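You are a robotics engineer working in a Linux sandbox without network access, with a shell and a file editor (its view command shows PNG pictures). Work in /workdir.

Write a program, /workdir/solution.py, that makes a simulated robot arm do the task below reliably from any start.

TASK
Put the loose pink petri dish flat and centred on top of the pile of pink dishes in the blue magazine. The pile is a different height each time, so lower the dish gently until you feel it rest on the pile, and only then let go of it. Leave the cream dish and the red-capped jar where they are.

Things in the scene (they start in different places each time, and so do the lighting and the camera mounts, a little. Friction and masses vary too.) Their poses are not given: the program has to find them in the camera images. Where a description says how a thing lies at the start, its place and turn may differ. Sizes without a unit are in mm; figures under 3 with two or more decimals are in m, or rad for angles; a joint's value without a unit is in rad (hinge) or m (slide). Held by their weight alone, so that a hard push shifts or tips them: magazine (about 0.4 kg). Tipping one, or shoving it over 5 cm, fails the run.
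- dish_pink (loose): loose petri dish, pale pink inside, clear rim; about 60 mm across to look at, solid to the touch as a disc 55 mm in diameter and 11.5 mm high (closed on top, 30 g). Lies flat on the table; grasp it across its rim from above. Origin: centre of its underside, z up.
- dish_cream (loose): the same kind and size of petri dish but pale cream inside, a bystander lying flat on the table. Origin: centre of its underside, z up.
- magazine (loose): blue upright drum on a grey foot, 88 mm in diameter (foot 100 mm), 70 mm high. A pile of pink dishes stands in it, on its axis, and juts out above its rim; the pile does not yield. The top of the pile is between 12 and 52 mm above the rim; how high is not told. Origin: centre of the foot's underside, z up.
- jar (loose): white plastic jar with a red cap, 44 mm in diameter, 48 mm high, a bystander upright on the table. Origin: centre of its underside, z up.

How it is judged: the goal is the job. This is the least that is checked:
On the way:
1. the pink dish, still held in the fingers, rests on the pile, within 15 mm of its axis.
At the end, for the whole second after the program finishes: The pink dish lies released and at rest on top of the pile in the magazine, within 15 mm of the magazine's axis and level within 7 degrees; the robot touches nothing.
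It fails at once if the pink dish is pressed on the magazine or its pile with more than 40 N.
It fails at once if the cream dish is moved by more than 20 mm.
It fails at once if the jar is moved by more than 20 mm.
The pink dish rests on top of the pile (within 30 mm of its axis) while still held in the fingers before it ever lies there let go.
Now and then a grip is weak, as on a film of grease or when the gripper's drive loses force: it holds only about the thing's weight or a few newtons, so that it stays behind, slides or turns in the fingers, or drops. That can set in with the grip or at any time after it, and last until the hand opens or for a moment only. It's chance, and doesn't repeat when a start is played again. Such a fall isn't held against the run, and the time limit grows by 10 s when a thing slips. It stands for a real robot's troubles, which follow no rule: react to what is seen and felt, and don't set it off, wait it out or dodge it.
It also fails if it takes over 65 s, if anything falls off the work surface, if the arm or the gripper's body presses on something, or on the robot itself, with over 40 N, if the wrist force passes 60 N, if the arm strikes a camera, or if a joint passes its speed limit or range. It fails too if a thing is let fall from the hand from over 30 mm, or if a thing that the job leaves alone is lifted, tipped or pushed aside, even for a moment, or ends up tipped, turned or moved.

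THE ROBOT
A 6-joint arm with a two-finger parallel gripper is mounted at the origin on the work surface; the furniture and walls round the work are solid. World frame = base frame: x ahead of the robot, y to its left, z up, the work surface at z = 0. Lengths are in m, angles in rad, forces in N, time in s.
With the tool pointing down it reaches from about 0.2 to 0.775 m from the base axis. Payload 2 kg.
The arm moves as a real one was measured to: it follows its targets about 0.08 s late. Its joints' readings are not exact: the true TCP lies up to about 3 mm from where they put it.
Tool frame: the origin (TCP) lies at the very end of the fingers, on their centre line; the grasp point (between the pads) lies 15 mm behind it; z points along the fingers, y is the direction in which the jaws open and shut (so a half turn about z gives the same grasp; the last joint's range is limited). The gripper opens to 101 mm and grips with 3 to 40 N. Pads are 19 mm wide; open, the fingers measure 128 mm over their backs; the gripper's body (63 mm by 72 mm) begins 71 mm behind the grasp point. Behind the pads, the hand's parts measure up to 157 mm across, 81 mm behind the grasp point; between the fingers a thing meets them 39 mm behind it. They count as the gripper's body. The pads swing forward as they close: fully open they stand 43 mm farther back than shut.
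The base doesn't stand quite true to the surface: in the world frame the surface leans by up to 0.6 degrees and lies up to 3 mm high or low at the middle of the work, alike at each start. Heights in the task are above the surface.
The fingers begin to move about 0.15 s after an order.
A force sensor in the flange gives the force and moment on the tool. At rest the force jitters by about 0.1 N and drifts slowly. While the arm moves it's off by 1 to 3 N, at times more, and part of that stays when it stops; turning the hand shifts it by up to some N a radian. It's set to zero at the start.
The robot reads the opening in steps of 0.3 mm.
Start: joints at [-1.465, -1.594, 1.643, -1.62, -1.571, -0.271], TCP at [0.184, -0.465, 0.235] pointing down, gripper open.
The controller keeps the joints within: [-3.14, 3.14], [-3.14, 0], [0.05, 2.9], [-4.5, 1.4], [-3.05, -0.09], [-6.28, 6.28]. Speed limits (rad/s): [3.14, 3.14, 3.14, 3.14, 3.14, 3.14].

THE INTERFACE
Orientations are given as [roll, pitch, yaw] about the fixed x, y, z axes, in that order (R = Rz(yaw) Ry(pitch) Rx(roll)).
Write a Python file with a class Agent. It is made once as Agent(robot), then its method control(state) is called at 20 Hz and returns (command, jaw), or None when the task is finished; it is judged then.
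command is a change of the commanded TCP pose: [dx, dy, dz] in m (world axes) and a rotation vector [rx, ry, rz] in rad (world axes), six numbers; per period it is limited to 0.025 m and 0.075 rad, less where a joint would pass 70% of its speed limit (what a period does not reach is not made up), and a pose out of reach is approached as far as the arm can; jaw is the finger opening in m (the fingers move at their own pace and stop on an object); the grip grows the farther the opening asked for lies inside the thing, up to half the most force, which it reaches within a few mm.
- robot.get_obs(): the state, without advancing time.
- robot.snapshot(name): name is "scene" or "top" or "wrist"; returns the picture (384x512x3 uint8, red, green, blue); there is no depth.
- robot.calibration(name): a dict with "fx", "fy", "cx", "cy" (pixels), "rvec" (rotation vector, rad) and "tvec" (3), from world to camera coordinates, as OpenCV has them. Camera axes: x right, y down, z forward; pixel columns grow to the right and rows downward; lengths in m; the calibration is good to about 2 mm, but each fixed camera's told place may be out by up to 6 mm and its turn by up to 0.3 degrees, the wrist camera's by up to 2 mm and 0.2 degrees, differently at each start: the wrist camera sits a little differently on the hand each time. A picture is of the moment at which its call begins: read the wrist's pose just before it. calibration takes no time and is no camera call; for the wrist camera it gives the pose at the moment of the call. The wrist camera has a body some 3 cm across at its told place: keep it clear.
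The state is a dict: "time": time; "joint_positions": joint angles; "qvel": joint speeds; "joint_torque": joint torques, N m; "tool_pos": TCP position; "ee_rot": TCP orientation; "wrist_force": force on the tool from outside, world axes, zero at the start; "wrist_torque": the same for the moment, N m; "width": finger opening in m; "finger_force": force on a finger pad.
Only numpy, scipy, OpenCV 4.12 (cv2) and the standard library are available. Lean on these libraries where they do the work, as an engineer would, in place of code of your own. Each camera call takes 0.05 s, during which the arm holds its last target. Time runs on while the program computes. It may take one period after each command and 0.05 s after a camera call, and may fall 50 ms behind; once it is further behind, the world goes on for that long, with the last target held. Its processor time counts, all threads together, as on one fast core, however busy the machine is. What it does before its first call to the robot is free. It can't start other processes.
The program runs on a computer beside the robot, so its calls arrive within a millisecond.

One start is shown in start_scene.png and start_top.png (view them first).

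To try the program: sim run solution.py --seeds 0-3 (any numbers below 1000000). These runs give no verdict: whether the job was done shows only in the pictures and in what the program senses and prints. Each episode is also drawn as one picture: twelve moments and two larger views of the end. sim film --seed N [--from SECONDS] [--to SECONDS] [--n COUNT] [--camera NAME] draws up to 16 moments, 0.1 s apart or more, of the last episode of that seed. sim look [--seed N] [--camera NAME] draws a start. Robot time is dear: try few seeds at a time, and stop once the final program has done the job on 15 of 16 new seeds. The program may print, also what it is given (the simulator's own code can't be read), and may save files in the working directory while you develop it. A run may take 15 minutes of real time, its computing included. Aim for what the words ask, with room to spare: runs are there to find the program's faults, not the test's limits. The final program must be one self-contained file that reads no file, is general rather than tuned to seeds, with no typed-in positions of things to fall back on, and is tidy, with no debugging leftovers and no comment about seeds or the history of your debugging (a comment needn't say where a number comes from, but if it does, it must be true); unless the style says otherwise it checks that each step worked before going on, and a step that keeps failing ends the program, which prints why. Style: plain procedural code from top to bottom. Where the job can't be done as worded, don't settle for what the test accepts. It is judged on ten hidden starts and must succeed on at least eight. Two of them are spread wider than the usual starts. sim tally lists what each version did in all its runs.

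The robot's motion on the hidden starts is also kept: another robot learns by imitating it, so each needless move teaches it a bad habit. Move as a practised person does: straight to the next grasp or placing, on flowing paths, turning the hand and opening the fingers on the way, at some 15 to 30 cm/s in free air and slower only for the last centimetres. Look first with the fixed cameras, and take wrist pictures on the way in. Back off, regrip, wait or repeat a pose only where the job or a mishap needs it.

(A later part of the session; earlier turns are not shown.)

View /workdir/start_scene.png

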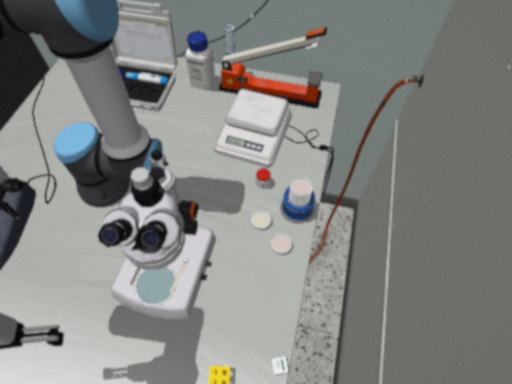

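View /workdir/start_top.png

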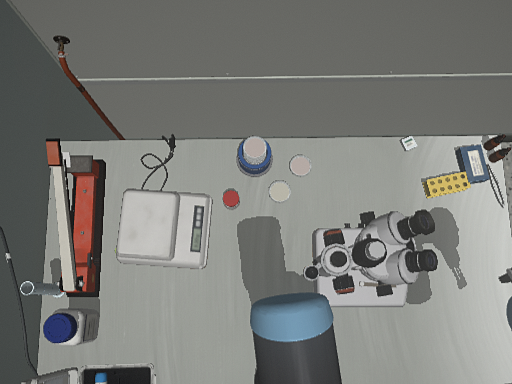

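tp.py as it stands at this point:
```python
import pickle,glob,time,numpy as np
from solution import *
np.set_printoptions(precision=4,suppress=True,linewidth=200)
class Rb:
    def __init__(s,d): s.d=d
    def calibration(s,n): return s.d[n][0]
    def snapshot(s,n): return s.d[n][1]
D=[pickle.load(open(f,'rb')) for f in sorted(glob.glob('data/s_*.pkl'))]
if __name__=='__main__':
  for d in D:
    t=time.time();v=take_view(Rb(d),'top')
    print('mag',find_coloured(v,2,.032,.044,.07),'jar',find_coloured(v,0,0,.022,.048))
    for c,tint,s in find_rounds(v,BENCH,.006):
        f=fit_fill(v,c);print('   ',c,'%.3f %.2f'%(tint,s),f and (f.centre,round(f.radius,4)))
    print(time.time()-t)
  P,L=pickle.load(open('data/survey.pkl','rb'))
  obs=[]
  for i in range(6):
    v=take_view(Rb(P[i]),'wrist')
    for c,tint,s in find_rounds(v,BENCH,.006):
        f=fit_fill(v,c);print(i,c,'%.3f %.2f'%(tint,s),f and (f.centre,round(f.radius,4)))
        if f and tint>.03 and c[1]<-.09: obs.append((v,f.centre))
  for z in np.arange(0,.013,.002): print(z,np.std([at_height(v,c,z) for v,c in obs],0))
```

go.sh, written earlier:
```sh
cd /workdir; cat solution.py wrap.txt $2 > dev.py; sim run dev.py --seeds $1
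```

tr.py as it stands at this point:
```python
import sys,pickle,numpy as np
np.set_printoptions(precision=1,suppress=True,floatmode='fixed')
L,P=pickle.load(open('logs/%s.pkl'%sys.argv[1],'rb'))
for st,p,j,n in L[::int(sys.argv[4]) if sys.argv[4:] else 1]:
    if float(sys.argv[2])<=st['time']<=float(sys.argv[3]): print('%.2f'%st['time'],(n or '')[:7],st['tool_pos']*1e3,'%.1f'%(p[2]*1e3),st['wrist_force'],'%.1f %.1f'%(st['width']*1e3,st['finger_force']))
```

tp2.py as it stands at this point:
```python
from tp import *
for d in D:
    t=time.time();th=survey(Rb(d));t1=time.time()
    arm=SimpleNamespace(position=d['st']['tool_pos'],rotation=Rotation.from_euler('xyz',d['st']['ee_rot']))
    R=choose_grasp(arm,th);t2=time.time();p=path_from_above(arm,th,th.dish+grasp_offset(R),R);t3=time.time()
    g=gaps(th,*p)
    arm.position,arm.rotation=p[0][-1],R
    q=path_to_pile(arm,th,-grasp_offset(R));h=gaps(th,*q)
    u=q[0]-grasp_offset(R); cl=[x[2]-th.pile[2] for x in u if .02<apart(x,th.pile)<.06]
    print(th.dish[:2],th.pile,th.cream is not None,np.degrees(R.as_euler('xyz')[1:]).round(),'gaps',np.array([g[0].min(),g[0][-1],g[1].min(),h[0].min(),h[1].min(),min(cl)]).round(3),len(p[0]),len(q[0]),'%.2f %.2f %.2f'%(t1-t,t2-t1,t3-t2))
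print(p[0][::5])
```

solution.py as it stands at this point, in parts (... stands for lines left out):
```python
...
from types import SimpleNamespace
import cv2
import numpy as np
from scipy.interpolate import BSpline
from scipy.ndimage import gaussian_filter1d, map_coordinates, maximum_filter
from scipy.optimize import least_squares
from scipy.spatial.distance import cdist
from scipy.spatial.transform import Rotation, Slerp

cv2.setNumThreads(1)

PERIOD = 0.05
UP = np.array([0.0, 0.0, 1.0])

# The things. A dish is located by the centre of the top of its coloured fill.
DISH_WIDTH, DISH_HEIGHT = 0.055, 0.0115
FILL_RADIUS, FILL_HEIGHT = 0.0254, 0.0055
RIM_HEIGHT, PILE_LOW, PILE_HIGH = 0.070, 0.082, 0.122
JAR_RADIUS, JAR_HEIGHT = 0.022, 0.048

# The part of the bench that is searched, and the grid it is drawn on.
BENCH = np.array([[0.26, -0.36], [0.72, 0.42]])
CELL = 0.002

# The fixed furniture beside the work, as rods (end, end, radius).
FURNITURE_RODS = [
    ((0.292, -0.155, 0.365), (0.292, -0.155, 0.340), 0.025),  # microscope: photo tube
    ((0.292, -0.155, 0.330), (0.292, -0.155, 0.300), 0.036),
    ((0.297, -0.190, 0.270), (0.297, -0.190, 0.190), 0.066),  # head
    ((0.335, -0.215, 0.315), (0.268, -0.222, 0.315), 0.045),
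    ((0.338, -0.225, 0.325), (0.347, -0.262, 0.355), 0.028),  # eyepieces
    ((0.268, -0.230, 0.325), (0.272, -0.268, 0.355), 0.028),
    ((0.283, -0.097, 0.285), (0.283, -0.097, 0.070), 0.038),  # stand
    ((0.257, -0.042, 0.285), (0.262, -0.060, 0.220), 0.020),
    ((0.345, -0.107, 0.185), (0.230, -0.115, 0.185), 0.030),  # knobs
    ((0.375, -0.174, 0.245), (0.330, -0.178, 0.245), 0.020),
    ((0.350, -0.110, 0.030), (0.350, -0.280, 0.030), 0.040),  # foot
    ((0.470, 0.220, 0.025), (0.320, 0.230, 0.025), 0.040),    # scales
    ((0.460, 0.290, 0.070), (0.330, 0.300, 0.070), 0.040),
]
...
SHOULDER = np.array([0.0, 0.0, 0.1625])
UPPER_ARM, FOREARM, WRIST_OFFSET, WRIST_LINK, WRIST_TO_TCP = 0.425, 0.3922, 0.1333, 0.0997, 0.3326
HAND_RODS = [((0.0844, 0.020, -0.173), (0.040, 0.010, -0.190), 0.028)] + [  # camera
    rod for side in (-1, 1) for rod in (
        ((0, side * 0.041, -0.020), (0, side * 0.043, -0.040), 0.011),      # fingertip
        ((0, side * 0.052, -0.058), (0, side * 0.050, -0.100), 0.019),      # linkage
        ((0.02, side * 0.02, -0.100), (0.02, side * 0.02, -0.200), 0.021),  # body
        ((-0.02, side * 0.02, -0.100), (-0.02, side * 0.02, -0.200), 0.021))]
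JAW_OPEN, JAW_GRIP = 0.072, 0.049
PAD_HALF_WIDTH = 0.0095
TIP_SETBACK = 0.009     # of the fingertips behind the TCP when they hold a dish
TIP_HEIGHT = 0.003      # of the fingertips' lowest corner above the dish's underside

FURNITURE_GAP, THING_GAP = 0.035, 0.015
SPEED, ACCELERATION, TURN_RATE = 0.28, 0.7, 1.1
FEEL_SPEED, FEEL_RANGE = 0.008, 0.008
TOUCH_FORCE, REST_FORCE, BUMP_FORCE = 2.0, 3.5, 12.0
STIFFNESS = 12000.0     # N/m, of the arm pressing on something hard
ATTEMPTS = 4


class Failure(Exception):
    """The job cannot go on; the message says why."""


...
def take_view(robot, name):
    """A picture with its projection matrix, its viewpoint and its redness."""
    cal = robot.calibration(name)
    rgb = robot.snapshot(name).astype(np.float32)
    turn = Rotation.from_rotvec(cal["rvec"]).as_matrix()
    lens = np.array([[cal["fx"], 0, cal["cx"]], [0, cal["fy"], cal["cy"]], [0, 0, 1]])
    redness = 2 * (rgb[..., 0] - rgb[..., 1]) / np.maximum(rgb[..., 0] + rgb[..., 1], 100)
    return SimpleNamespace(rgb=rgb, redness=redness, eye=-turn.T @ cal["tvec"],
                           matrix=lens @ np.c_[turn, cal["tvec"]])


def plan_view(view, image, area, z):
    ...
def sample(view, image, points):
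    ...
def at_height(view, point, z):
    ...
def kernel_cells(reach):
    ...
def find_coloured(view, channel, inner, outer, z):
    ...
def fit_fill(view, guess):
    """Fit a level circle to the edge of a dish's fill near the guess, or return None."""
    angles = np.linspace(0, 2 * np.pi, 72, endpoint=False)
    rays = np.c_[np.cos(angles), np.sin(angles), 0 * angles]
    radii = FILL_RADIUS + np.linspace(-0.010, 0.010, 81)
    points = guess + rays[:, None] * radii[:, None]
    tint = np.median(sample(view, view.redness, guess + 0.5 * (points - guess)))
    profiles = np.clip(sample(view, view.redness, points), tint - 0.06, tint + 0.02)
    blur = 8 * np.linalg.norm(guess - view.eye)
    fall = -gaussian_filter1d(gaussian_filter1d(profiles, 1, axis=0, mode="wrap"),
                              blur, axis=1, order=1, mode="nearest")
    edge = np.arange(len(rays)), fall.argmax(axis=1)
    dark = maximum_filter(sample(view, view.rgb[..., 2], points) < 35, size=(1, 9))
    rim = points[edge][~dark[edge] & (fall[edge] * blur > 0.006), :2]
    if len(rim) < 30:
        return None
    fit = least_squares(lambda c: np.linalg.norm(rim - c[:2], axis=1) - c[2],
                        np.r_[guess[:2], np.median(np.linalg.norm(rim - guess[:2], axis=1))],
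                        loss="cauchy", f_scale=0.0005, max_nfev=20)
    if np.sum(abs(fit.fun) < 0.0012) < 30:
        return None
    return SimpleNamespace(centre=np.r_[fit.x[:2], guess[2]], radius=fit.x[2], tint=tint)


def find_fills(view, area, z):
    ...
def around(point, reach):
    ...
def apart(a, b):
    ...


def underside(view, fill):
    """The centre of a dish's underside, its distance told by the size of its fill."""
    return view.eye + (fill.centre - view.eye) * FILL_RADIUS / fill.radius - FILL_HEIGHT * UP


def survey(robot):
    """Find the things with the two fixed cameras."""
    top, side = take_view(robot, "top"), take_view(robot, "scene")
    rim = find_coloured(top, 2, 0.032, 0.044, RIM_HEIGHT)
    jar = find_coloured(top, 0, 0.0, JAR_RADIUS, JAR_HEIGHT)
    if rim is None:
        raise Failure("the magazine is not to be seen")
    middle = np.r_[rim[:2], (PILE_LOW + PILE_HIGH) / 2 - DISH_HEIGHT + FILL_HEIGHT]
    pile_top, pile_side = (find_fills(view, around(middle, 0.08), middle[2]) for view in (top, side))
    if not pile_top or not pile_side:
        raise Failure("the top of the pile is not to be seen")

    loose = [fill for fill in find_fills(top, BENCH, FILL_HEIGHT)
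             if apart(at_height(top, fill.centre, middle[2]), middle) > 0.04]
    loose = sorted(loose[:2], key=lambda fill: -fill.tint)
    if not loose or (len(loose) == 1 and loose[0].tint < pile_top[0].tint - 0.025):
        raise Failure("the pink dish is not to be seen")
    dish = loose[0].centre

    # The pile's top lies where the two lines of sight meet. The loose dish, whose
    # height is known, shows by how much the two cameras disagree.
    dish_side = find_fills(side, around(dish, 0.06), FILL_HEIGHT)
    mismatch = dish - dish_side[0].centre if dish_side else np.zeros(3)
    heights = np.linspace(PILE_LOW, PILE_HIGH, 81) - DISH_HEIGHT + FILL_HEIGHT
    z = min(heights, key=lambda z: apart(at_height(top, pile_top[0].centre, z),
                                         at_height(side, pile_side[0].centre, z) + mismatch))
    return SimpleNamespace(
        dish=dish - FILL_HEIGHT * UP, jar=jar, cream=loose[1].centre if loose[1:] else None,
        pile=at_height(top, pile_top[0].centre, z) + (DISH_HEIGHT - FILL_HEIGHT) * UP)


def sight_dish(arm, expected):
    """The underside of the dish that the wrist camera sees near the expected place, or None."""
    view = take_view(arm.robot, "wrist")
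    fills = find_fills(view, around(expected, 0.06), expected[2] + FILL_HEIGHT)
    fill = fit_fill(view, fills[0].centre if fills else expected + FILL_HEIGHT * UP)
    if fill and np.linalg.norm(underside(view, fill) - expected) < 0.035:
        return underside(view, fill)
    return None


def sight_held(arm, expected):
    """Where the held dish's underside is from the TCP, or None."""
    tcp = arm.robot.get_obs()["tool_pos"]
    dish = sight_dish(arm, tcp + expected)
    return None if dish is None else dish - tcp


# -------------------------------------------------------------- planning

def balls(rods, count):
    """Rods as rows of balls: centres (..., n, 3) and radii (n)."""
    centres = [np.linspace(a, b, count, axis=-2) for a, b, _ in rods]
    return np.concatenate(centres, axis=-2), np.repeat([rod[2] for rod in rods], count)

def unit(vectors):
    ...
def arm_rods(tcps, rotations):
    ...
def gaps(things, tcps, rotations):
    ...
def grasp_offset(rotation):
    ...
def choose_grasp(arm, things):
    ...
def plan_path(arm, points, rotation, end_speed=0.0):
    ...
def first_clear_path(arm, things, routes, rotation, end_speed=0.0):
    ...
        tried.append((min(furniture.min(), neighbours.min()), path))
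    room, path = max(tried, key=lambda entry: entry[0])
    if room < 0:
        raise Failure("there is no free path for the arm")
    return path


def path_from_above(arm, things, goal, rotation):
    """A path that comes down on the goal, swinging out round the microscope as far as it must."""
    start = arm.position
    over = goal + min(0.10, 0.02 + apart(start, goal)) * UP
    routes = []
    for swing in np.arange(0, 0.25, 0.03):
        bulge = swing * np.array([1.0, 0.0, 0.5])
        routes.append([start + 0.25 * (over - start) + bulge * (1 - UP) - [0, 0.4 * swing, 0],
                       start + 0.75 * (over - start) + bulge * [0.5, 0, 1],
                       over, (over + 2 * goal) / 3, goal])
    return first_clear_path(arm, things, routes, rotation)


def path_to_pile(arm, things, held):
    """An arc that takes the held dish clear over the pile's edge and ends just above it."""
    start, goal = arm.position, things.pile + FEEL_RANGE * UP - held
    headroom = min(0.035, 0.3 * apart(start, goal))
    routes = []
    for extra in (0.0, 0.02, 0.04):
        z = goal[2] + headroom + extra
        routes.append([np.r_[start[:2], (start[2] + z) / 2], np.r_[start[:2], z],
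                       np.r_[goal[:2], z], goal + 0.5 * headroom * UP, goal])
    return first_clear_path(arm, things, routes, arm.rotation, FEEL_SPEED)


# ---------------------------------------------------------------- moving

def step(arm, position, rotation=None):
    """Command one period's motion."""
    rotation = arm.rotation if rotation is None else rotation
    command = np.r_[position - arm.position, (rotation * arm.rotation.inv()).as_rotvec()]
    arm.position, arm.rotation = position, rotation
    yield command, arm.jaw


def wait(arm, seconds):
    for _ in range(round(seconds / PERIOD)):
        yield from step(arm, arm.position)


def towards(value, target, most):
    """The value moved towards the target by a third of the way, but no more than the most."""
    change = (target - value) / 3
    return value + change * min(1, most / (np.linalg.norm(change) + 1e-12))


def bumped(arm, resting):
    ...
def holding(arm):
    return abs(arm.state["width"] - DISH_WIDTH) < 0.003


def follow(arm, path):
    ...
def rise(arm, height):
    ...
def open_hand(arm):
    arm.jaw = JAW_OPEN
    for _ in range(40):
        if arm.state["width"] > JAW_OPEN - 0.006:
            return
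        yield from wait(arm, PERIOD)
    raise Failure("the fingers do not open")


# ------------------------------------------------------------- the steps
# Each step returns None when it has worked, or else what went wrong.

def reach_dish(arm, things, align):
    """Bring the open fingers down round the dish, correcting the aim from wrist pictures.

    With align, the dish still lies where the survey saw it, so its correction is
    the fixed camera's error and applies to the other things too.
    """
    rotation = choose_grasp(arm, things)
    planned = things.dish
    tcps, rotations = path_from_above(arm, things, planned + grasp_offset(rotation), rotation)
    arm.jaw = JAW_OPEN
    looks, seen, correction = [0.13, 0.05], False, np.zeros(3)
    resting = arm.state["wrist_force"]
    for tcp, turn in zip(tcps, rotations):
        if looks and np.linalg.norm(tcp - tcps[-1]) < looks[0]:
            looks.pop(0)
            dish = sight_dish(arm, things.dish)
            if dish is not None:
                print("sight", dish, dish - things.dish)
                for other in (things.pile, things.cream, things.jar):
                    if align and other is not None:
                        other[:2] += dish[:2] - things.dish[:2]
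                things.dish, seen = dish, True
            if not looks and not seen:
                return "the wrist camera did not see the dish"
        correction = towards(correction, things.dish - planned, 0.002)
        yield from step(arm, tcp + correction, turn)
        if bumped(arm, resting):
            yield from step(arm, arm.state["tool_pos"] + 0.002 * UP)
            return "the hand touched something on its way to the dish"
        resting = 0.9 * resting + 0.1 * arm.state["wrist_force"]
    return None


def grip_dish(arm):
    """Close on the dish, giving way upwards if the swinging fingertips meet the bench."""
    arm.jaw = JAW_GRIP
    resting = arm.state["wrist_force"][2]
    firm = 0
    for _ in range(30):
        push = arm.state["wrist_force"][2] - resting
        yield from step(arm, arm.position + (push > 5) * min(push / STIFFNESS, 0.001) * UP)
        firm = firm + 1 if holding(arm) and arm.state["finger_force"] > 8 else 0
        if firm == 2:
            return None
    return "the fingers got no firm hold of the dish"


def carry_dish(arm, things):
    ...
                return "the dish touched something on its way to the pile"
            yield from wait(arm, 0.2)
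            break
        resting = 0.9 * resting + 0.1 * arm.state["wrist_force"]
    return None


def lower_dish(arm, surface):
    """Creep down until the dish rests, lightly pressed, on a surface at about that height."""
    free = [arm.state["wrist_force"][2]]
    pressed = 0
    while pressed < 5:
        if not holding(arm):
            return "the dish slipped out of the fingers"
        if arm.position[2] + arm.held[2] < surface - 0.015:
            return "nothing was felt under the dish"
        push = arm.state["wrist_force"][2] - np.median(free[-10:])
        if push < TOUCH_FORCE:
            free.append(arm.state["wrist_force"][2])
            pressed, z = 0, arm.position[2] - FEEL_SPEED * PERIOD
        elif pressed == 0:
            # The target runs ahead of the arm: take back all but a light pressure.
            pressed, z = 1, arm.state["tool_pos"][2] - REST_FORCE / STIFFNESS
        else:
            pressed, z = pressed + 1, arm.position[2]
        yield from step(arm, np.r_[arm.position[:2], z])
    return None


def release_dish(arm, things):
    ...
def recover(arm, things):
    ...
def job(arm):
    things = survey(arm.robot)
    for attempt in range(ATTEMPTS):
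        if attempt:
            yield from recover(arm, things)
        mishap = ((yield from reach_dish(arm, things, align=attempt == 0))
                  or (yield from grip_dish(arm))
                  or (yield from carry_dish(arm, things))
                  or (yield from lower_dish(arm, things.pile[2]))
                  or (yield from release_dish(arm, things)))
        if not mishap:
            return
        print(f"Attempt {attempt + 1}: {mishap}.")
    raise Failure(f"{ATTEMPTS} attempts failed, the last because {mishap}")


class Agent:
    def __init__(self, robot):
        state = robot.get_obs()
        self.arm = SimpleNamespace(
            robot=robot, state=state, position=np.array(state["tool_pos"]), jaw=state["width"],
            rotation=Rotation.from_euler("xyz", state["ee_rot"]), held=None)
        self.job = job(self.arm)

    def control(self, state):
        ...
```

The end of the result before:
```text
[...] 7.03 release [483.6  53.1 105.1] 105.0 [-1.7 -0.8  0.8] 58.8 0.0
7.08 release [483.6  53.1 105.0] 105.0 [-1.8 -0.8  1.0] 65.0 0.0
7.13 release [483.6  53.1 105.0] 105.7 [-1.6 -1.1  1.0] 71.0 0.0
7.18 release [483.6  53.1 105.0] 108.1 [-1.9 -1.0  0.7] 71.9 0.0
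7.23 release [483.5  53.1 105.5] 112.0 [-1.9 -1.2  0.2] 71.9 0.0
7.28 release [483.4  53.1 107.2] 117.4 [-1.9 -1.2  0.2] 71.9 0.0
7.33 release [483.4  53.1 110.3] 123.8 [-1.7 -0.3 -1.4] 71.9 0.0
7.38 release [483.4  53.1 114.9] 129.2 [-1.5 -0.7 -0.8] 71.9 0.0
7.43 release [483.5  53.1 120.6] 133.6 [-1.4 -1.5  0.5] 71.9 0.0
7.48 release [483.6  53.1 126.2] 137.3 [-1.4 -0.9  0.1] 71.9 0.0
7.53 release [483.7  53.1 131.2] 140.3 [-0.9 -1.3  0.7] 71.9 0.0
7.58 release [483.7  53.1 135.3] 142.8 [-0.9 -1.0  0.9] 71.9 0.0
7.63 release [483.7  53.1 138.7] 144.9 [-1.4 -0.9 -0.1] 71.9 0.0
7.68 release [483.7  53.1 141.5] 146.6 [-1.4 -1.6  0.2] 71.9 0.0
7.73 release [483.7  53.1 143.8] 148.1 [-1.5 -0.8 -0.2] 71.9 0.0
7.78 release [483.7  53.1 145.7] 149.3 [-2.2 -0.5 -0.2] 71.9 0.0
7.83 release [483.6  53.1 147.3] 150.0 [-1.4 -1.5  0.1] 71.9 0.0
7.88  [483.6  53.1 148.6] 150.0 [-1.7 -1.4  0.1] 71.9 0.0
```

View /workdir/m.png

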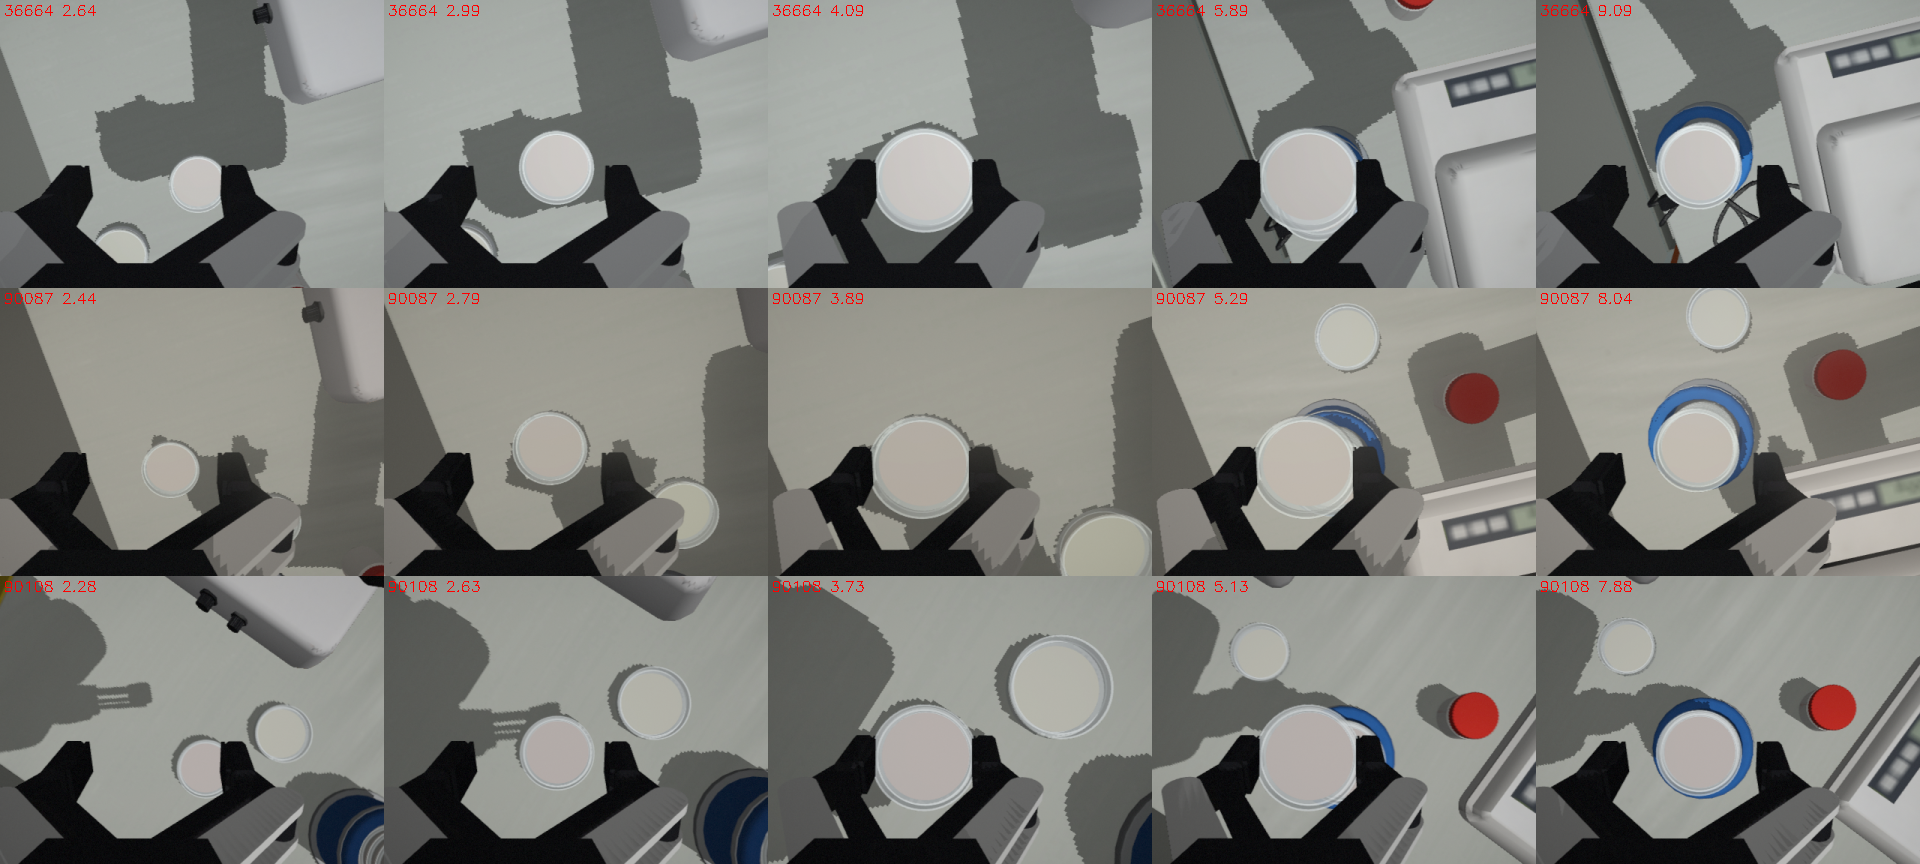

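```bash
cd /workdir; python3 - <<'E'
s=open('solution.py').read()
def rep(a,b):
    global s
    assert s.count(a)==1,a
    s=s.replace(a,b)
def between(a,b,new):
    global s
    i,j=s.index(a),s.index(b); s=s[:i]+new+s[j:]
rep('''FEEL_SPEED, FEEL_RANGE = 0.008, 0.008
TOUCH_FORCE, REST_FORCE, BUMP_FORCE = 2.0, 3.5, 12.0
STIFFNESS = 12000.0 ''','''FEEL_RANGE, FEEL_FAST, FEEL_SLOW = 0.011, 0.016, 0.006
TOUCH_FORCE, REST_FORCE, BUMP_FORCE, FIRM_GRIP = 1.8, 3.5, 12.0, 8.0
STIFFNESS = 16000.0 ''')
rep('ATTEMPTS = 4','ATTEMPTS = 5')
rep('JAR_RADIUS, JAR_HEIGHT = 0.022, 0.048\n','JAR_RADIUS, JAR_HEIGHT = 0.022, 0.048\nTINT_MARGIN = 0.025     # a fill this much less red than a pink one is not pink\n')
rep('pile_top[0].tint - 0.025','pile_top[0].tint - TINT_MARGIN')
rep('''(DISH_HEIGHT - FILL_HEIGHT) * UP)
''','''(DISH_HEIGHT - FILL_HEIGHT) * UP,
        tint=loose[0].tint, bench=0.0, aligned=False)
''')
rep('''# -------------------------------------------------------------- planning''','''def note_dish(things, dish):
    """Take over the wrist camera's place for the dish.

    The first time, the dish still lies where the survey saw it: the difference
    is the fixed camera's error, and so applies to the other things as well.
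    """
    if not things.aligned:
        for other in (things.pile, things.cream, things.jar):
            if other is not None:
                other += dish - things.dish
        things.bench, things.aligned = dish[2], True
    things.dish = settled(things, dish)


def settled(things, dish):
    """The dish's place with the height of what it lies on; upside down it looks too high."""
    on_pile = apart(dish, things.pile) < 0.035
    floor = things.pile[2] if on_pile else things.bench
    return np.r_[dish[:2], floor] if on_pile or dish[2] < floor + 0.008 else dish


def search_dish(robot, things):
    """Look for a stray pink dish with each camera in turn; its underside, or None."""
    for name in ("wrist", "top", "scene"):
        view = take_view(robot, name)
        fills = find_fills(view, BENCH, things.bench + FILL_HEIGHT)
        for fill in sorted(fills, key=lambda fill: -fill.tint):
            dish = underside(view, fill) if name == "wrist" else fill.centre - FILL_HEIGHT * UP
            is_pile = apart(at_height(view, fill.centre, things.pile[2]), things.pile) < 0.035
            is_cream = things.cream is not None and apart(dish, things.cream) < 0.025 \\
                and dish[2] < things.bench + 0.008
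            if fill.tint > things.tint - TINT_MARGIN and not is_pile and not is_cream:
                return settled(things, dish)
        if name == "wrist":
            for fill in find_fills(view, around(things.pile, 0.07), things.pile[2] + FILL_HEIGHT):
                dish = underside(view, fill)
                if dish[2] > things.pile[2] - DISH_HEIGHT / 2 or apart(dish, things.pile) > 0.008:
                    return settled(things, dish)
    return None


# -------------------------------------------------------------- planning''')
between('def path_to_pile','# ---------------------------------------------------------------- moving','''def path_with_dish(arm, things, place):
    """An arc that keeps the held dish clear of the pile's edge and ends just above the place."""
    start, goal = arm.position, place + FEEL_RANGE * UP - arm.held
    headroom = min(0.025, 0.25 * apart(start, goal))
    routes = []
    for extra in (0.0, 0.02, 0.04):
        z = things.pile[2] + FEEL_RANGE - arm.held[2] + headroom + extra
        routes.append([np.r_[start[:2], (start[2] + z) / 2], np.r_[start[:2], z],
                       np.r_[goal[:2], z], goal + 0.5 * headroom * UP, goal])
    return first_clear_path(arm, things, routes, arm.rotation, FEEL_FAST)


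''')
rep('''    arm.position, arm.rotation = position, rotation
''','''    arm.position, arm.rotation, arm.stride = position, rotation, command[:3]
''')
rep('''def towards(''','''def brake(arm):
    while np.linalg.norm(arm.stride) > 0.001:
        yield from step(arm, arm.position + 0.5 * arm.stride)


def towards(''')
rep('DISH_WIDTH) < 0.003','DISH_WIDTH) < 0.0035')
between('def reach_dish','class Agent','''def reach_dish(arm, things):
    """Bring the open fingers down round the dish, correcting the aim from wrist pictures."""
    planned = things.dish
    goal = planned + grasp_offset(arm.rotation)
    if apart(arm.position, goal) < 0.005 and min(gaps(things, goal[None], Rotation.concatenate(
            [arm.rotation]))) > 0.008:
        tcps, rotations = plan_path(arm, [goal], arm.rotation)
    else:
        rotation = choose_grasp(arm, things)
        tcps, rotations = path_from_above(arm, things, planned + grasp_offset(rotation), rotation)
    arm.jaw = JAW_OPEN
    to_go = np.linalg.norm(tcps - tcps[-1], axis=1)
    looks = [max(np.flatnonzero(to_go > distance), default=0) for distance in (0.12, 0.035)]
    seen, correction, resting = False, np.zeros(3), arm.state["wrist_force"]
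    for index, (tcp, rotation) in enumerate(zip(tcps, rotations)):
        if index in looks:
            dish = sight_dish(arm, things.dish)
            if dish is not None:
                note_dish(things, dish)
                seen = True
            elif index == looks[-1] and not seen:
                return "the wrist camera did not see the dish"
        correction = towards(correction, things.dish - planned, 0.002)
        yield from step(arm, tcp + correction, rotation)
        if bumped(arm, resting):
            yield from back_off(arm)
            return "the hand touched something on its way to the dish"
        resting = 0.9 * resting + 0.1 * arm.state["wrist_force"]
    return None


def grip_dish(arm):
    """Close on the dish, giving way upwards if the swinging fingertips press on the bench."""
    arm.jaw = JAW_GRIP
    resting = arm.state["wrist_force"][2]
    firm = 0
    for _ in range(18):
        push = arm.state["wrist_force"][2] - resting
        yield from step(arm, arm.position + (push > 5) * min(push / STIFFNESS, 0.001) * UP)
        firm = firm + 1 if holding(arm) and arm.state["finger_force"] > FIRM_GRIP else 0
        if firm == 2:
            return None
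    return "the fingers got no firm hold of the dish"


def carry_dish(arm, things):
    """Carry the dish to just above the pile, checking how it sits in the fingers."""
    arm.held = things.dish - arm.position
    before = sight_held(arm, arm.held)
    if before is not None:
        arm.held[:2] = before[:2]
    planned = arm.held
    tcps, _ = path_with_dish(arm, things, things.pile)
    look = max(np.flatnonzero(np.linalg.norm(tcps - tcps[-1], axis=1) > 0.012), default=0)
    correction, resting = np.zeros(3), arm.state["wrist_force"]
    for index, tcp in enumerate(tcps):
        if index == look and before is not None:
            now = sight_held(arm, before)
            if now is None:
                return "the dish no longer sits level in the fingers"
            arm.held = planned + now - before
        correction = towards(correction, planned - arm.held, 0.003)
        yield from step(arm, tcp + correction)
        if not holding(arm):
            return "the dish slipped out of the fingers"
        if bumped(arm, resting):
            yield from back_off(arm)
            return "the dish touched something on its way to the pile"
        resting = 0.9 * resting + 0.1 * arm.state["wrist_force"]
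    return None


def lower_dish(arm, place):
    """Creep down until the dish is felt to rest, lightly pressed, on the place."""
    free = [arm.state["wrist_force"][2]]
    pressed = 0
    while pressed < 5:
        height = arm.position[2] + arm.held[2] - place[2]
        push = arm.state["wrist_force"][2] - np.median(free[-10:])
        if not holding(arm):
            return "the dish slipped out of the fingers"
        if height < -0.015:
            return "nothing was felt under the dish"
        if push < TOUCH_FORCE:
            free.append(arm.state["wrist_force"][2])
            pressed, z = 0, arm.position[2] - np.clip(2 * height, FEEL_SLOW, FEEL_FAST) * PERIOD
        elif pressed == 0:
            # The target runs ahead of the arm: take back all but a light pressure.
            pressed, z = 1, arm.state["tool_pos"][2] - REST_FORCE / STIFFNESS
        else:
            pressed, z = pressed + 1, arm.position[2]
        yield from step(arm, np.r_[arm.position[:2], z])
    return None


def release_dish(arm, things):
    """Let go, lift the hand clear and see that the dish stays on the pile."""
    things.pile[2] = arm.state["tool_pos"][2] + arm.held[2]
    yield from open_hand(arm)
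    yield from rise(arm, 0.045)
    dish = sight_dish(arm, things.pile)
    if dish is None or apart(dish, things.pile) > 0.008 or abs(dish[2] - things.pile[2]) > 0.008:
        return "the dish did not stay centred on the pile"
    return None


def recover(arm, things):
    """After a mishap, get the hand empty without dropping the dish, and find the dish again."""
    yield from brake(arm)
    if arm.held is not None and holding(arm):
        yield from follow(arm, path_with_dish(arm, things, things.dish))
        if (yield from lower_dish(arm, things.dish)) and holding(arm):
            raise Failure("the dish could not be set down again")
    yield from open_hand(arm)

    # Look from here, then from higher up, then from above the pile.
    above = np.r_[arm.position[:2], max(arm.position[2], 0.24)]
    for viewpoint in (None, above, np.r_[things.pile[:2], 0.22], things.pile + [-0.05, 0.12, 0.2]):
        if viewpoint is not None:
            yield from follow(arm, first_clear_path(arm, things, [[viewpoint]], arm.rotation))
        dish = search_dish(arm.robot, things)
        if dish is not None:
            things.dish = dish
            return
    raise Failure("the pink dish is not to be seen lying flat anywhere")


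def job(arm):
    things = survey(arm.robot)
    for attempt in range(ATTEMPTS):
        if attempt:
            yield from recover(arm, things)
        mishap = ((yield from reach_dish(arm, things))
                  or (yield from grip_dish(arm))
                  or (yield from carry_dish(arm, things))
                  or (yield from lower_dish(arm, things.pile))
                  or (yield from release_dish(arm, things)))
        if not mishap:
            print("Done: the pink dish rests on the pile.")
            return
        print(f"Attempt {attempt + 1}: {mishap}.")
    raise Failure(f"{ATTEMPTS} attempts failed, the last because {mishap}")


''')
rep('''def towards(''','''def back_off(arm):
    """Take the pressure off after a bump."""
    yield from step(arm, arm.state["tool_pos"] + 0.003 * UP)
    yield from wait(arm, PERIOD)


def towards(''')
rep('''    arm.jaw = JAW_OPEN
    for _ in range(40)''','''    arm.jaw, arm.held = JAW_OPEN, None
    for _ in range(40)''')
rep('held=None)','stride=np.zeros(3), held=None)')
rep('''    The first time, the dish still lies where the survey saw it: the difference
    is the fixed camera's error, and so applies to the other things as well.''','''    While the dish still lies where the survey saw it, the difference is the
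    fixed camera's error, and so applies to the other things as well.''')
rep('if not things.aligned:','if things.untouched:')
rep('things.bench, things.aligned = dish[2], True','things.bench = dish[2]')
rep('aligned=False','untouched=True')
rep('''def grip_dish(arm):''','def grip_dish(arm, things):')
rep('''    arm.jaw = JAW_GRIP
''','''    arm.jaw, things.untouched = JAW_GRIP, False
''')
rep('grip_dish(arm))','grip_dish(arm, things))')
between('def path_from_above','def path_with_dish','''def path_from_above(arm, things, goal, rotation):
    """A path that comes down on the goal, going round or over whatever is in the way."""
    start = arm.position
    over = goal + min(0.10, 0.04 + apart(start, goal)) * UP
    down = [over, (over + 2 * goal) / 3, goal]
    routes = []
    if apart(start, goal) > 0.25:
        for swing in np.arange(0, 0.25, 0.03):
            routes.append([start + 0.25 * (over - start) + swing * np.array([1.0, -0.4, 0.0]),
                           start + 0.75 * (over - start) + swing * np.array([0.65, 0.0, 0.5]), *down])
    for lift in np.arange(0, 0.21, 0.04):
        z = over[2] + lift
        routes.append([np.r_[start[:2], max(z, start[2] + 0.001)], over + (lift + 0.001) * UP, *down])
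    return first_clear_path(arm, things, routes, rotation)


''')
open('solution.py','w').write(s)
E
cat >> wrap.txt <<'E'
_rel=release_dish
def release_dish(arm,things):
    print('pile z err %.1f bench %.1f'%(1e3*(arm.state["tool_pos"][2]+arm.held[2]-things.pile[2]),things.bench*1e3),'dish',things.dish,'pile',things.pile)
    return (yield from _rel(arm,things))
E
cat > touch.txt <<'E'
_grip=grip_dish
def grip_dish(arm,things):
    p=arm.position.copy(); yield from wait(arm,.1)
    for i in range(3): yield from step(arm,arm.position-.001*UP)
    f=arm.state['wrist_force'][2]
    while arm.state['wrist_force'][2]-f<3: yield from step(arm,arm.position-.0004*UP)
    print('TIP height when closed %.1f'%(1e3*(p[2]-arm.state['tool_pos'][2]-.007*np.cos(arm.state['ee_rot'][1]))))
    yield from step(arm,p); yield from wait(arm,.2)
    return (yield from _grip(arm,things))
E
cat > ev.py <<'E'
import sys,glob,os,pickle
from solution import *
np.set_printoptions(precision=1,suppress=True)
class Rb:
    def __init__(s,p): s.p=p
    def calibration(s,n): return s.p[1]
    def snapshot(s,n): return s.p[2]
for t in sys.argv[1:]:
    L,P=pickle.load(open('logs/%s.pkl'%t,'rb'))
    v=take_view(Rb(P[-1]),0);g=P[-1][3]['tool_pos']-.036*UP
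    f=find_fills(v,around(g,.06),g[2])
    if not f: print(t,'none');continue
    d=underside(v,f[0])
    a=np.linspace(0,2*np.pi,180);r=np.linspace(.036,.052,81);c=np.r_[d[:2],.072]
    pts=c+np.c_[np.cos(a),np.sin(a),0*a][:,None]*r[:,None]
    b=sample(v,v.rgb[...,2]-v.rgb[...,0],pts);fall=-gaussian_filter1d(b,2,axis=1,order=1);e=np.arange(180),fall.argmax(1)
    ok=(fall[e]>2)&(sample(v,v.rgb[...,2],pts).min(1)>25);q=pts[e][ok,:2]
    fit=least_squares(lambda c:np.linalg.norm(q-c[:2],axis=1)-c[2],np.r_[d[:2],.044],loss='cauchy',f_scale=.0003)
    F=[l[0]['wrist_force'][2] for l in L if l[3]=='lower_dish']
    tv=take_view(Rb(P[0]),0)
    print(t,'off axis mm',(d[:2]-fit.x[:2])*1e3,'r %.1f n %d'%(fit.x[2]*1e3,(abs(fit.fun)<.0005).sum()),'peak %.1f rest %.1f'%(max(F)-F[2],F[-1]-F[2]),'tint wrist %.3f'%f[0].tint,'top',['%.3f'%x.tint for x in find_fills(tv,BENCH,.0055)])
E
sh go.sh 3-9 touch.txt | tee out.txt | grep -v 'drawn\|printed'; python3 ev.py $(awk '$1=="log"{print $2}' out.txt)
```

```text
seed 3: ran (11.23 s, 0.08 s of it while the program computed)
  peaks (forces smoothed over 0.04 s; joint_speed as a share of its limit): {'wrist_N': 7.42, 'joint_speed': 0.35}
    log 81924
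    TIP height when closed 5.4
    pile z err 0.3 bench 3.9 dish [ 0.5594 -0.0671  0.0039] pile [0.5134 0.057  0.0879]
    Done: the pink dish rests on the pile.
    lean/yaw [ -12. -118.]
seed 4: ran (11.46 s, 0.11 s of it while the program computed)
  peaks (forces smoothed over 0.04 s; joint_speed as a share of its limit): {'wrist_N': 12.45, 'joint_speed': 0.22}
    log 81005
    TIP height when closed -0.4
    pile z err -2.9 bench -2.5 dish [ 0.5509  0.0447 -0.0025] pile [0.5953 0.174  0.1065]
    Done: the pink dish rests on the pile.
    lean/yaw [ -0. -68.]
seed 5: ran (11.41 s, 0.11 s of it while the program computed)
  peaks (forces smoothed over 0.04 s; joint_speed as a share of its limit): {'wrist_N': 7.04, 'joint_speed': 0.27}
    log 01233
    TIP height when closed 2.2
    pile z err -0.2 bench -0.7 dish [ 0.4868  0.064  -0.0007] pile [0.5866 0.1926 0.0838]
    Done: the pink dish rests on the pile.
    lean/yaw [ -8. -98.]
seed 6: ran (11.28 s, 0.08 s of it while the program computed)
  peaks (forces smoothed over 0.04 s; joint_speed as a share of its limit): {'wrist_N': 6.01, 'joint_speed': 0.41}
    log 15651
    TIP height when closed 3.5
    pile z err -0.7 bench 1.9 dish [ 0.4829 -0.1227  0.0019] pile [0.5362 0.1193 0.1234]
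    Done: the pink dish rests on the pile.
    lean/yaw [ -32. -118.]
seed 7: ran (11.37 s, 0.07 s of it while the program computed)
  peaks (forces smoothed over 0.04 s; joint_speed as a share of its limit): {'wrist_N': 6.85, 'joint_speed': 0.31}
    log 14651
    TIP height when closed 4.6
    pile z err 0.2 bench 2.2 dish [ 0.5064 -0.0039  0.0022] pile [0.5751 0.1407 0.0962]
    Done: the pink dish rests on the pile.
    lean/yaw [  -8. -108.]
seed 8: ran (11.41 s, 0.11 s of it while the program computed)
  peaks (forces smoothed over 0.04 s; joint_speed as a share of its limit): {'wrist_N': 7.97, 'joint_speed': 0.36}
    log 49201
    TIP height when closed 2.7
    pile z err -0.4 bench -0.5 dish [ 0.4195  0.0071 -0.0005] pile [0.5175 0.1111 0.117 ]
    Done: the pink dish rests on the pile.
    lean/yaw [ -24. -118.]
seed 9: ran (11.33 s, 0.08 s of it while the program computed)
  peaks (forces smoothed over 0.04 s; joint_speed as a share of its limit): {'wrist_N': 9.23, 'joint_speed': 0.22}
    log 10101
    TIP height when closed 0.5
    pile z err -2.2 bench -1.4 dish [ 0.5549  0.0079 -0.0014] pile [0.5899 0.1591 0.1106]
    Done: the pink dish rests on the pile.
    lean/yaw [ -0. -68.]
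7 run
81924 off axis mm [0.6 1. ] r 42.9 n 161 peak 7.7 rest 4.6 tint wrist 0.018 top ['0.036', '0.034', '0.005']
81005 off axis mm [-1.3  2.4] r 42.4 n 92 peak 4.2 rest 2.4 tint wrist 0.044 top ['0.056', '0.053', '0.003']
01233 off axis mm [0.4 0.8] r 42.5 n 157 peak 5.2 rest 3.3 tint wrist 0.036 top ['0.054', '0.054', '0.001']
15651 off axis mm [-1.4  1.8] r 42.9 n 129 peak 6.0 rest 3.8 tint wrist 0.067 top ['0.073', '0.072', '0.022']
14651 off axis mm [-0.3  1.5] r 42.7 n 128 peak 5.8 rest 3.3 tint wrist 0.033 top ['0.037', '0.037', '0.002']
49201 off axis mm [-0.2  1. ] r 42.8 n 132 peak 6.2 rest 3.6 tint wrist 0.046 top ['0.039', '0.039', '-0.004']
10101 off axis mm [-1.1  2. ] r 42.6 n 85 peak 5.6 rest 3.2 tint wrist 0.043 top ['0.060', '0.061', '0.010']
```

```bash
cd /workdir; cat > ed.py <<'E'
s=open('solution.py').read()
def rep(a,b):
    global s
    assert s.count(a)==1,a
    s=s.replace(a,b)
def between(a,b,new):
    global s
    i=s.index(a);j=s.index(b,i); s=s[:i]+new+s[j:]
def save(): open('solution.py','w').write(s)
E
python3 - <<'E'
from ed import *
rep('CELL = 0.002\n','CELL = 0.002\nBENCH_HEIGHT = 0.001    # as the fingertips feel it\n')
rep('''    return SimpleNamespace(
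        dish=dish - FILL_HEIGHT * UP, jar=jar, cream=loose[1].centre if loose[1:] else None,
        pile=at_height(top, pile_top[0].centre, z) + (DISH_HEIGHT - FILL_HEIGHT) * UP,
        tint=loose[0].tint, bench=0.0, untouched=True)
''','''    return np.r_[at_height(top, pile_top[0].centre, z)[:2],
                 BENCH_HEIGHT + z - FILL_HEIGHT + DISH_HEIGHT]


def survey(robot):
    """Find the things with the two fixed cameras."""
    top, side = take_view(robot, "top"), take_view(robot, "scene")
    rim = find_coloured(top, BLUE, 0.032, 0.044, RIM_HEIGHT)
    if rim is None:
        raise Failure("the magazine is not to be seen")
    stacked, loose = [], []
    for fill in find_fills(top, BENCH, FILL_HEIGHT):
        on_pile = apart(at_height(top, fill.centre, PILE_LOW), rim) < 0.04
        (stacked if on_pile else loose).append(fill)

    # Of two loose dishes the redder is the pink one; a single one must match the pile.
    loose = sorted(loose[:2], key=lambda fill: -fill.tint)
    if len(loose) < 2 and not (loose and stacked and loose[0].tint > stacked[0].tint - TINT_MARGIN):
        raise Failure("the pink dish is not to be seen")
    pink = loose[0]
    return SimpleNamespace(dish=np.r_[pink.centre[:2], BENCH_HEIGHT], tint=pink.tint, untouched=True,
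                           pile=locate_pile(top, side, rim, pink.centre),
                           cream=loose[1].centre if loose[1:] else None,
                           jar=find_coloured(top, RED, 0.0, JAR_RADIUS, JAR_HEIGHT))
''')
between('def survey','    dish_side =','''def locate_pile(top, side, rim, dish):
    """The centre of the pile's top, where the two fixed cameras' lines of sight meet."""
    middle = (PILE_LOW + PILE_HIGH) / 2 - DISH_HEIGHT + FILL_HEIGHT
    pile_top, pile_side = (find_fills(view, around(rim, 0.08), middle) for view in (top, side))
    pile_top, pile_side = ([fill for fill in fills if apart(fill.centre, rim) < 0.04]
                           for fills in (pile_top, pile_side))
    if not pile_top or not pile_side:
        # Its height is then left to touch alone, from the highest that it can be.
        return np.r_[rim[:2], BENCH_HEIGHT + PILE_HIGH]

    # The loose dish, whose height is known, shows by how much the cameras disagree.
''')
rep('UP = np.array([0.0, 0.0, 1.0])\n','UP = np.array([0.0, 0.0, 1.0])\nRED, BLUE = 0, 2\n')
rep('''        return underside(view, fill)
    return None''','''        return underside(view, fill) - arm.depth_error * UP
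    return None''')
between('def note_dish','# -------------------------------------------------------------- planning','''def note_dish(arm, things, dish):
    """Take over the wrist camera's place for the dish.

    While the dish still lies where the survey saw it, the level difference is the
    fixed camera's error and applies to the other things as well, and the difference
    in height is the wrist camera's.
    """
    if things.untouched:
        for other in (things.pile, things.cream, things.jar):
            if other is not None:
                other[:2] += dish[:2] - things.dish[:2]
        arm.depth_error += dish[2] - BENCH_HEIGHT
    things.dish = settled(things, dish)


def settled(things, dish):
    """The dish's place with the height of whatever it lies on there."""
    for support, radius, z in ((things.pile, 0.035, things.pile[2]),
                               (things.jar, JAR_RADIUS, BENCH_HEIGHT + JAR_HEIGHT),
                               (things.cream, DISH_WIDTH / 2, BENCH_HEIGHT + DISH_HEIGHT),
                               (things.cream, DISH_WIDTH - 0.004, BENCH_HEIGHT + DISH_HEIGHT / 2)):
        if support is not None and apart(dish, support) < radius:
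            return np.r_[dish[:2], z]
    return np.r_[dish[:2], BENCH_HEIGHT]


def search_dish(arm, things):
    """Look for a stray pink dish with each camera in turn; its underside, or None."""
    for name in ("wrist", "top", "scene"):
        view = take_view(arm.robot, name)
        for fill in sorted(find_fills(view, BENCH, FILL_HEIGHT), key=lambda fill: -fill.tint):
            on_pile = apart(at_height(view, fill.centre, things.pile[2]), things.pile) < 0.035
            at_cream = things.cream is not None and apart(fill.centre, things.cream) < 0.025
            if not on_pile and fill.tint > things.tint - TINT_MARGIN * (0.5 if at_cream else 1):
                return settled(things, fill.centre)
        if name == "wrist":
            # On the pile it stands higher than the pile's own top dish, or off its axis.
            for fill in find_fills(view, around(things.pile, 0.07), things.pile[2] + FILL_HEIGHT):
                dish = underside(view, fill) - arm.depth_error * UP
                if dish[2] > things.pile[2] - DISH_HEIGHT / 2 or apart(dish, things.pile) > 0.008:
                    return settled(things, dish)
    return None


''')
rep('note_dish(things, dish)','note_dish(arm, things, dish)')
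rep('search_dish(arm.robot, things)','search_dish(arm, things)')
rep('''stride=np.zeros(3), held=None)''','''stride=np.zeros(3),
            held=None, depth_error=0.0)''')
rep('''    pressed = 0
    while''','''    pressed, looked = 0, False
    while''')
rep('''        if height < -0.015:
            return''','''        if height < -0.008 and not looked:
            # In a weak grip a resting dish rides up the fingers with hardly any force.
            looked, now = True, sight_held(arm, arm.held)
            if now is not None and now[2] > arm.held[2] + 0.004:
                arm.held = now
                return None
        if arm.position[2] + arm.held[2] < min(place[2], PILE_LOW) - 0.012:
            return''')
between('    # Look from here','def job','''    # Look from here, from higher up, from above the pile and from beyond it.
    viewpoints = [np.r_[arm.position[:2], 0.24], np.r_[things.pile[:2], 0.22],
                  things.pile + [-0.12, 0.10, 0.16]]
    for _ in range(8):
        dish = search_dish(arm, things)
        if dish is not None:
            things.dish = dish
            return
        if viewpoints:
            yield from follow(arm, first_clear_path(arm, things, [[viewpoints.pop(0)]], arm.rotation))
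        else:
            yield from wait(arm, 0.5)
    raise Failure("the pink dish is not to be seen lying flat anywhere")


''')
save()
E
sed -i "s/ bench %.1f'%(1e3\*(arm.state\[\"tool_pos\"\]\[2\]+arm.held\[2\]-things.pile\[2\]),things.bench\*1e3)/'%(1e3*(arm.state['tool_pos'][2]+arm.held[2]-things.pile[2]))/" wrap.txt; tail -3 wrap.txt
cat > stress.py <<'E'
from tp import *
rng=np.random.default_rng(0);st=D[0]['st'];out=[];fail=0
for k in range(400):
    while 1:
        d=rng.uniform([.40,-.2],[.62,.12]);m=rng.uniform([.44,0],[.61,.3]);c=rng.uniform([.4,-.2],[.62,.1]);j=rng.uniform([.35,.05],[.5,.16])
        N=np.linalg.norm
        if N(d-m)>.115 and N(d-c)>.085 and N(d-j)>.08 and N(m-c)>.1 and N(m-j)>.09 and not(d[0]<.44 and d[1]<-.03) and not(m[0]<.55 and m[1]>.13):break
    th=SimpleNamespace(dish=np.r_[d,.001],pile=np.r_[m,rng.uniform(.082,.122)],cream=np.r_[c,0],jar=np.r_[j,0])
    arm=SimpleNamespace(position=st['tool_pos'],rotation=Rotation.from_euler('xyz',st['ee_rot']))
    try:
        R=choose_grasp(arm,th);p=path_from_above(arm,th,th.dish+grasp_offset(R),R);g=gaps(th,*p)
        arm.position,arm.rotation,arm.held=p[0][-1],R,-grasp_offset(R)
        q=path_with_dish(arm,th,th.pile);h=gaps(th,*q)
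    except Failure as e: print(d,m,e);continue
    u=q[0]+arm.held; cl=min(x[2]-th.pile[2] for x in u if .02<apart(x,th.pile)<.06)
    cj=min([x[2]-.048 for x in u if apart(x,th.jar)<.052]+[1])
    L=N(arm_rods(*q)[0][1]-SHOULDER,axis=1);q3=np.arccos(np.clip((L**2-.425**2-.3922**2)/2/.425/.3922,-1,1))
    out.append([*d,*m,*np.degrees(R.as_euler('xyz')[1:]),g[0].min(),g[0][-1],g[1].min(),h[0].min(),h[1].min(),cl,cj,L.max(),abs(np.diff(q3)).max()*20,len(p[0]),p[0][:,0].max()])
o=np.array(out);np.set_printoptions(precision=3)
print('d m lean yaw fur furend thing fur2 thing2 pileclear jarclear L q3dot n xmax')
print(np.percentile(o,[0,2,10,50,90,98,100],axis=0));print(o[np.argsort(o[:,6])[:8]]);print(o[np.argsort(o[:,8])[:4]]);print(o[np.argsort(-o[:,13])[:4]])
L,P=pickle.load(open('logs/14651.pkl','rb'))
print([round(float(N(l[0]['qvel'][:3])),2) for l in L[:75]])
E
python3 stress.py; sed -i 's/q=path_to_pile(arm,th,-grasp_offset(R))/arm.held=-grasp_offset(R);q=path_with_dish(arm,th,th.pile)/;$d' tp2.py; python3 tp2.py
```

```text
def release_dish(arm,things):
    print('pile z err %.1f'%(1e3*(arm.state['tool_pos'][2]+arm.held[2]-things.pile[2])),'dish',things.dish,'pile',things.pile)
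    return (yield from _rel(arm,things))
d m lean yaw fur furend thing fur2 thing2 pileclear jarclear L q3dot n xmax
[[   0.401   -0.2      0.44     0.001  -36.    -178.41     0.006    0.006    0.007    0.007    0.007    0.028    0.065    0.498    0.246   54.       0.431]
 [   0.416   -0.197    0.447    0.008  -36.    -168.41     0.015    0.015    0.014    0.016    0.015    0.028    0.086    0.538    0.296   55.       0.452]
 [   0.444   -0.176    0.505    0.04   -36.    -138.41     0.028    0.029    0.02     0.03     0.016    0.029    1.       0.571    0.331   58.       0.481]
 [   0.531   -0.076    0.573    0.166  -20.    -118.41     0.034    0.034    0.048    0.035    0.018    0.031    1.       0.63     0.466   65.       0.535]
 [   0.608    0.053    0.602    0.271    0.     -68.41     0.04     0.045    0.109    0.042    0.02     0.033    1.       0.724    0.808   73.       0.606]
 [   0.616    0.1      0.608    0.296    0.     -68.41     0.046    0.077    0.159    0.068    0.02     0.033    1.       0.771    0.896   77.       0.616]
 [   0.62     0.119    0.61     0.299    0.     171.59     0.051    0.103    0.199    0.079    0.02     0.034    1.       0.792    0.998   91.       0.62 ]]
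[[   0.449   -0.088    0.497    0.017  -36.     151.59     0.006    0.006    0.007    0.007    0.007    0.034    1.       0.631    0.379   91.       0.444]
 [   0.443   -0.197    0.61     0.08   -36.    -168.41     0.008    0.008    0.122    0.008    0.02     0.03     1.       0.757    0.786   67.       0.432]
 [   0.443   -0.175    0.567    0.248  -36.    -178.41     0.011    0.011    0.096    0.011    0.02     0.028    0.106    0.764    0.693   73.       0.431]
 [   0.451   -0.194    0.596    0.057  -36.    -168.41     0.011    0.011    0.063    0.011    0.02     0.031    1.       0.744    0.691   67.       0.44 ]
 [   0.452   -0.194    0.583    0.102  -36.    -168.41     0.012    0.012    0.044    0.012    0.02     0.029    1.       0.741    0.632   67.       0.441]
 [   0.459   -0.199    0.558    0.172  -36.    -168.41     0.013    0.013    0.04     0.014    0.02     0.029    1.       0.74     0.548   67.       0.448]
 [   0.469   -0.199    0.559    0.01   -36.    -178.41     0.014    0.015    0.064    0.015    0.02     0.032    1.       0.714    0.413   73.       0.458]
 [   0.458   -0.176    0.605    0.172  -36.    -168.41     0.015    0.015    0.129    0.015    0.02     0.029    1.       0.771    0.812   67.       0.447]]
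[[   0.449   -0.088    0.497    0.017  -36.     151.59     0.006    0.006    0.007    0.007    0.007    0.034    1.       0.631    0.379   91.       0.444]
 [   0.506   -0.04     0.467    0.07   -16.    -108.41     0.037    0.037    0.012    0.037    0.013    0.033    1.       0.498    0.369   66.       0.52 ]
 [   0.455   -0.07     0.559    0.007  -24.    -138.41     0.032    0.032    0.013    0.032    0.013    0.033    1.       0.629    0.808   63.       0.477]
 [   0.457   -0.139    0.583    0.1    -36.    -138.41     0.027    0.029    0.013    0.029    0.013    0.031    1.       0.719    0.758   57.       0.463]]
[[   0.495   -0.171    0.588    0.263  -36.    -148.41     0.028    0.028    0.13     0.028    0.02     0.029    1.       0.792    0.961   55.       0.486]
 [   0.512   -0.174    0.599    0.257  -36.    -138.41     0.032    0.033    0.074    0.033    0.02     0.028    1.       0.79     0.954   56.       0.503]
 [   0.46    -0.158    0.568    0.299  -36.    -138.41     0.021    0.021    0.106    0.021    0.02     0.028    0.095    0.784    0.998   57.       0.465]
 [   0.503   -0.189    0.581    0.257  -36.    -148.41     0.024    0.024    0.159    0.024    0.02     0.028    1.       0.783    0.833   55.       0.493]]
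[0.0, 0.01, 0.05, 0.11, 0.19, 0.26, 0.33, 0.4, 0.48, 0.54, 0.58, 0.58, 0.59, 0.59, 0.59, 0.59, 0.58, 0.58, 0.58, 0.58, 0.58, 0.58, 0.58, 0.58, 0.58, 0.57, 0.57, 0.57, 0.57, 0.56, 0.56, 0.56, 0.56, 0.56, 0.56, 0.56, 0.55, 0.56, 0.56, 0.55, 0.55, 0.55, 0.55, 0.55, 0.55, 0.55, 0.55, 0.55, 0.56, 0.57, 0.29, 0.48, 0.56, 0.56, 0.56, 0.53, 0.49, 0.19, 0.27, 0.27, 0.24, 0.2, 0.16, 0.13, 0.11, 0.09, 0.08, 0.06, 0.05, 0.03, 0.01, 0.01, 0.03, 0.04, 0.03]
[ 0.4978 -0.0359] [0.5778 0.2521 0.1195] True [ -16. -108.] gaps [0.034 0.034 0.042 0.034 0.018 0.03 ] 66 44 0.07 0.03 0.02
[ 0.5531 -0.0597] [0.5128 0.1261 0.094 ] True [ -12. -108.] gaps [0.033 0.033 0.043 0.033 0.018 0.032] 65 36 0.06 0.03 0.02
[ 0.5292 -0.1142] [0.4967 0.0582 0.1055] True [ -24. -148.] gaps [0.035 0.035 0.016 0.035 0.016 0.032] 61 36 0.06 0.03 0.02
[ 0.5622 -0.0698] [0.5162 0.0543 0.085 ] True [ -12. -118.] gaps [0.033 0.033 0.026 0.033 0.018 0.033] 65 32 0.07 0.03 0.02
[0.4868 0.0671] [0.5863 0.1956 0.0865] True [ -8. -98.] gaps [0.039 0.039 0.015 0.039 0.015 0.033] 73 34 0.06 0.03 0.03
[0.5446 0.0469] [0.589  0.1762 0.11  ] True [  0. -68.] gaps [0.043 0.048 0.046 0.048 0.016 0.033] 72 34 0.06 0.03 0.02
[ 0.4862 -0.1237] [0.5395 0.1183 0.1225] True [ -32. -118.] gaps [0.037 0.037 0.033 0.037 0.019 0.031] 61 41 0.06 0.03 0.02
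[ 0.5096 -0.001 ] [0.5784 0.1436 0.095 ] True [  -8. -108.] gaps [0.035 0.035 0.061 0.035 0.017 0.033] 68 34 0.06 0.03 0.02
[0.5637 0.0111] [0.5988 0.1624 0.113 ] True [  0. -68.] gaps [0.034 0.034 0.033 0.034 0.016 0.033] 69 35 0.06 0.03 0.02
[0.4197 0.0064] [0.518  0.1104 0.118 ] True [ -24. -118.] gaps [0.034 0.034 0.02  0.034 0.019 0.033] 71 35 0.07 0.03 0.03
[ 0.5201 -0.0459] [0.5968 0.1565 0.1055] True [-16. -98.] gaps [0.033 0.033 0.035 0.033 0.018 0.032] 66 38 0.07 0.03 0.02
[ 0.4723 -0.0495] [0.5616 0.1111 0.089 ] True [ -20. -118.] gaps [0.033 0.033 0.021 0.034 0.019 0.032] 67 36 0.06 0.03 0.03
```

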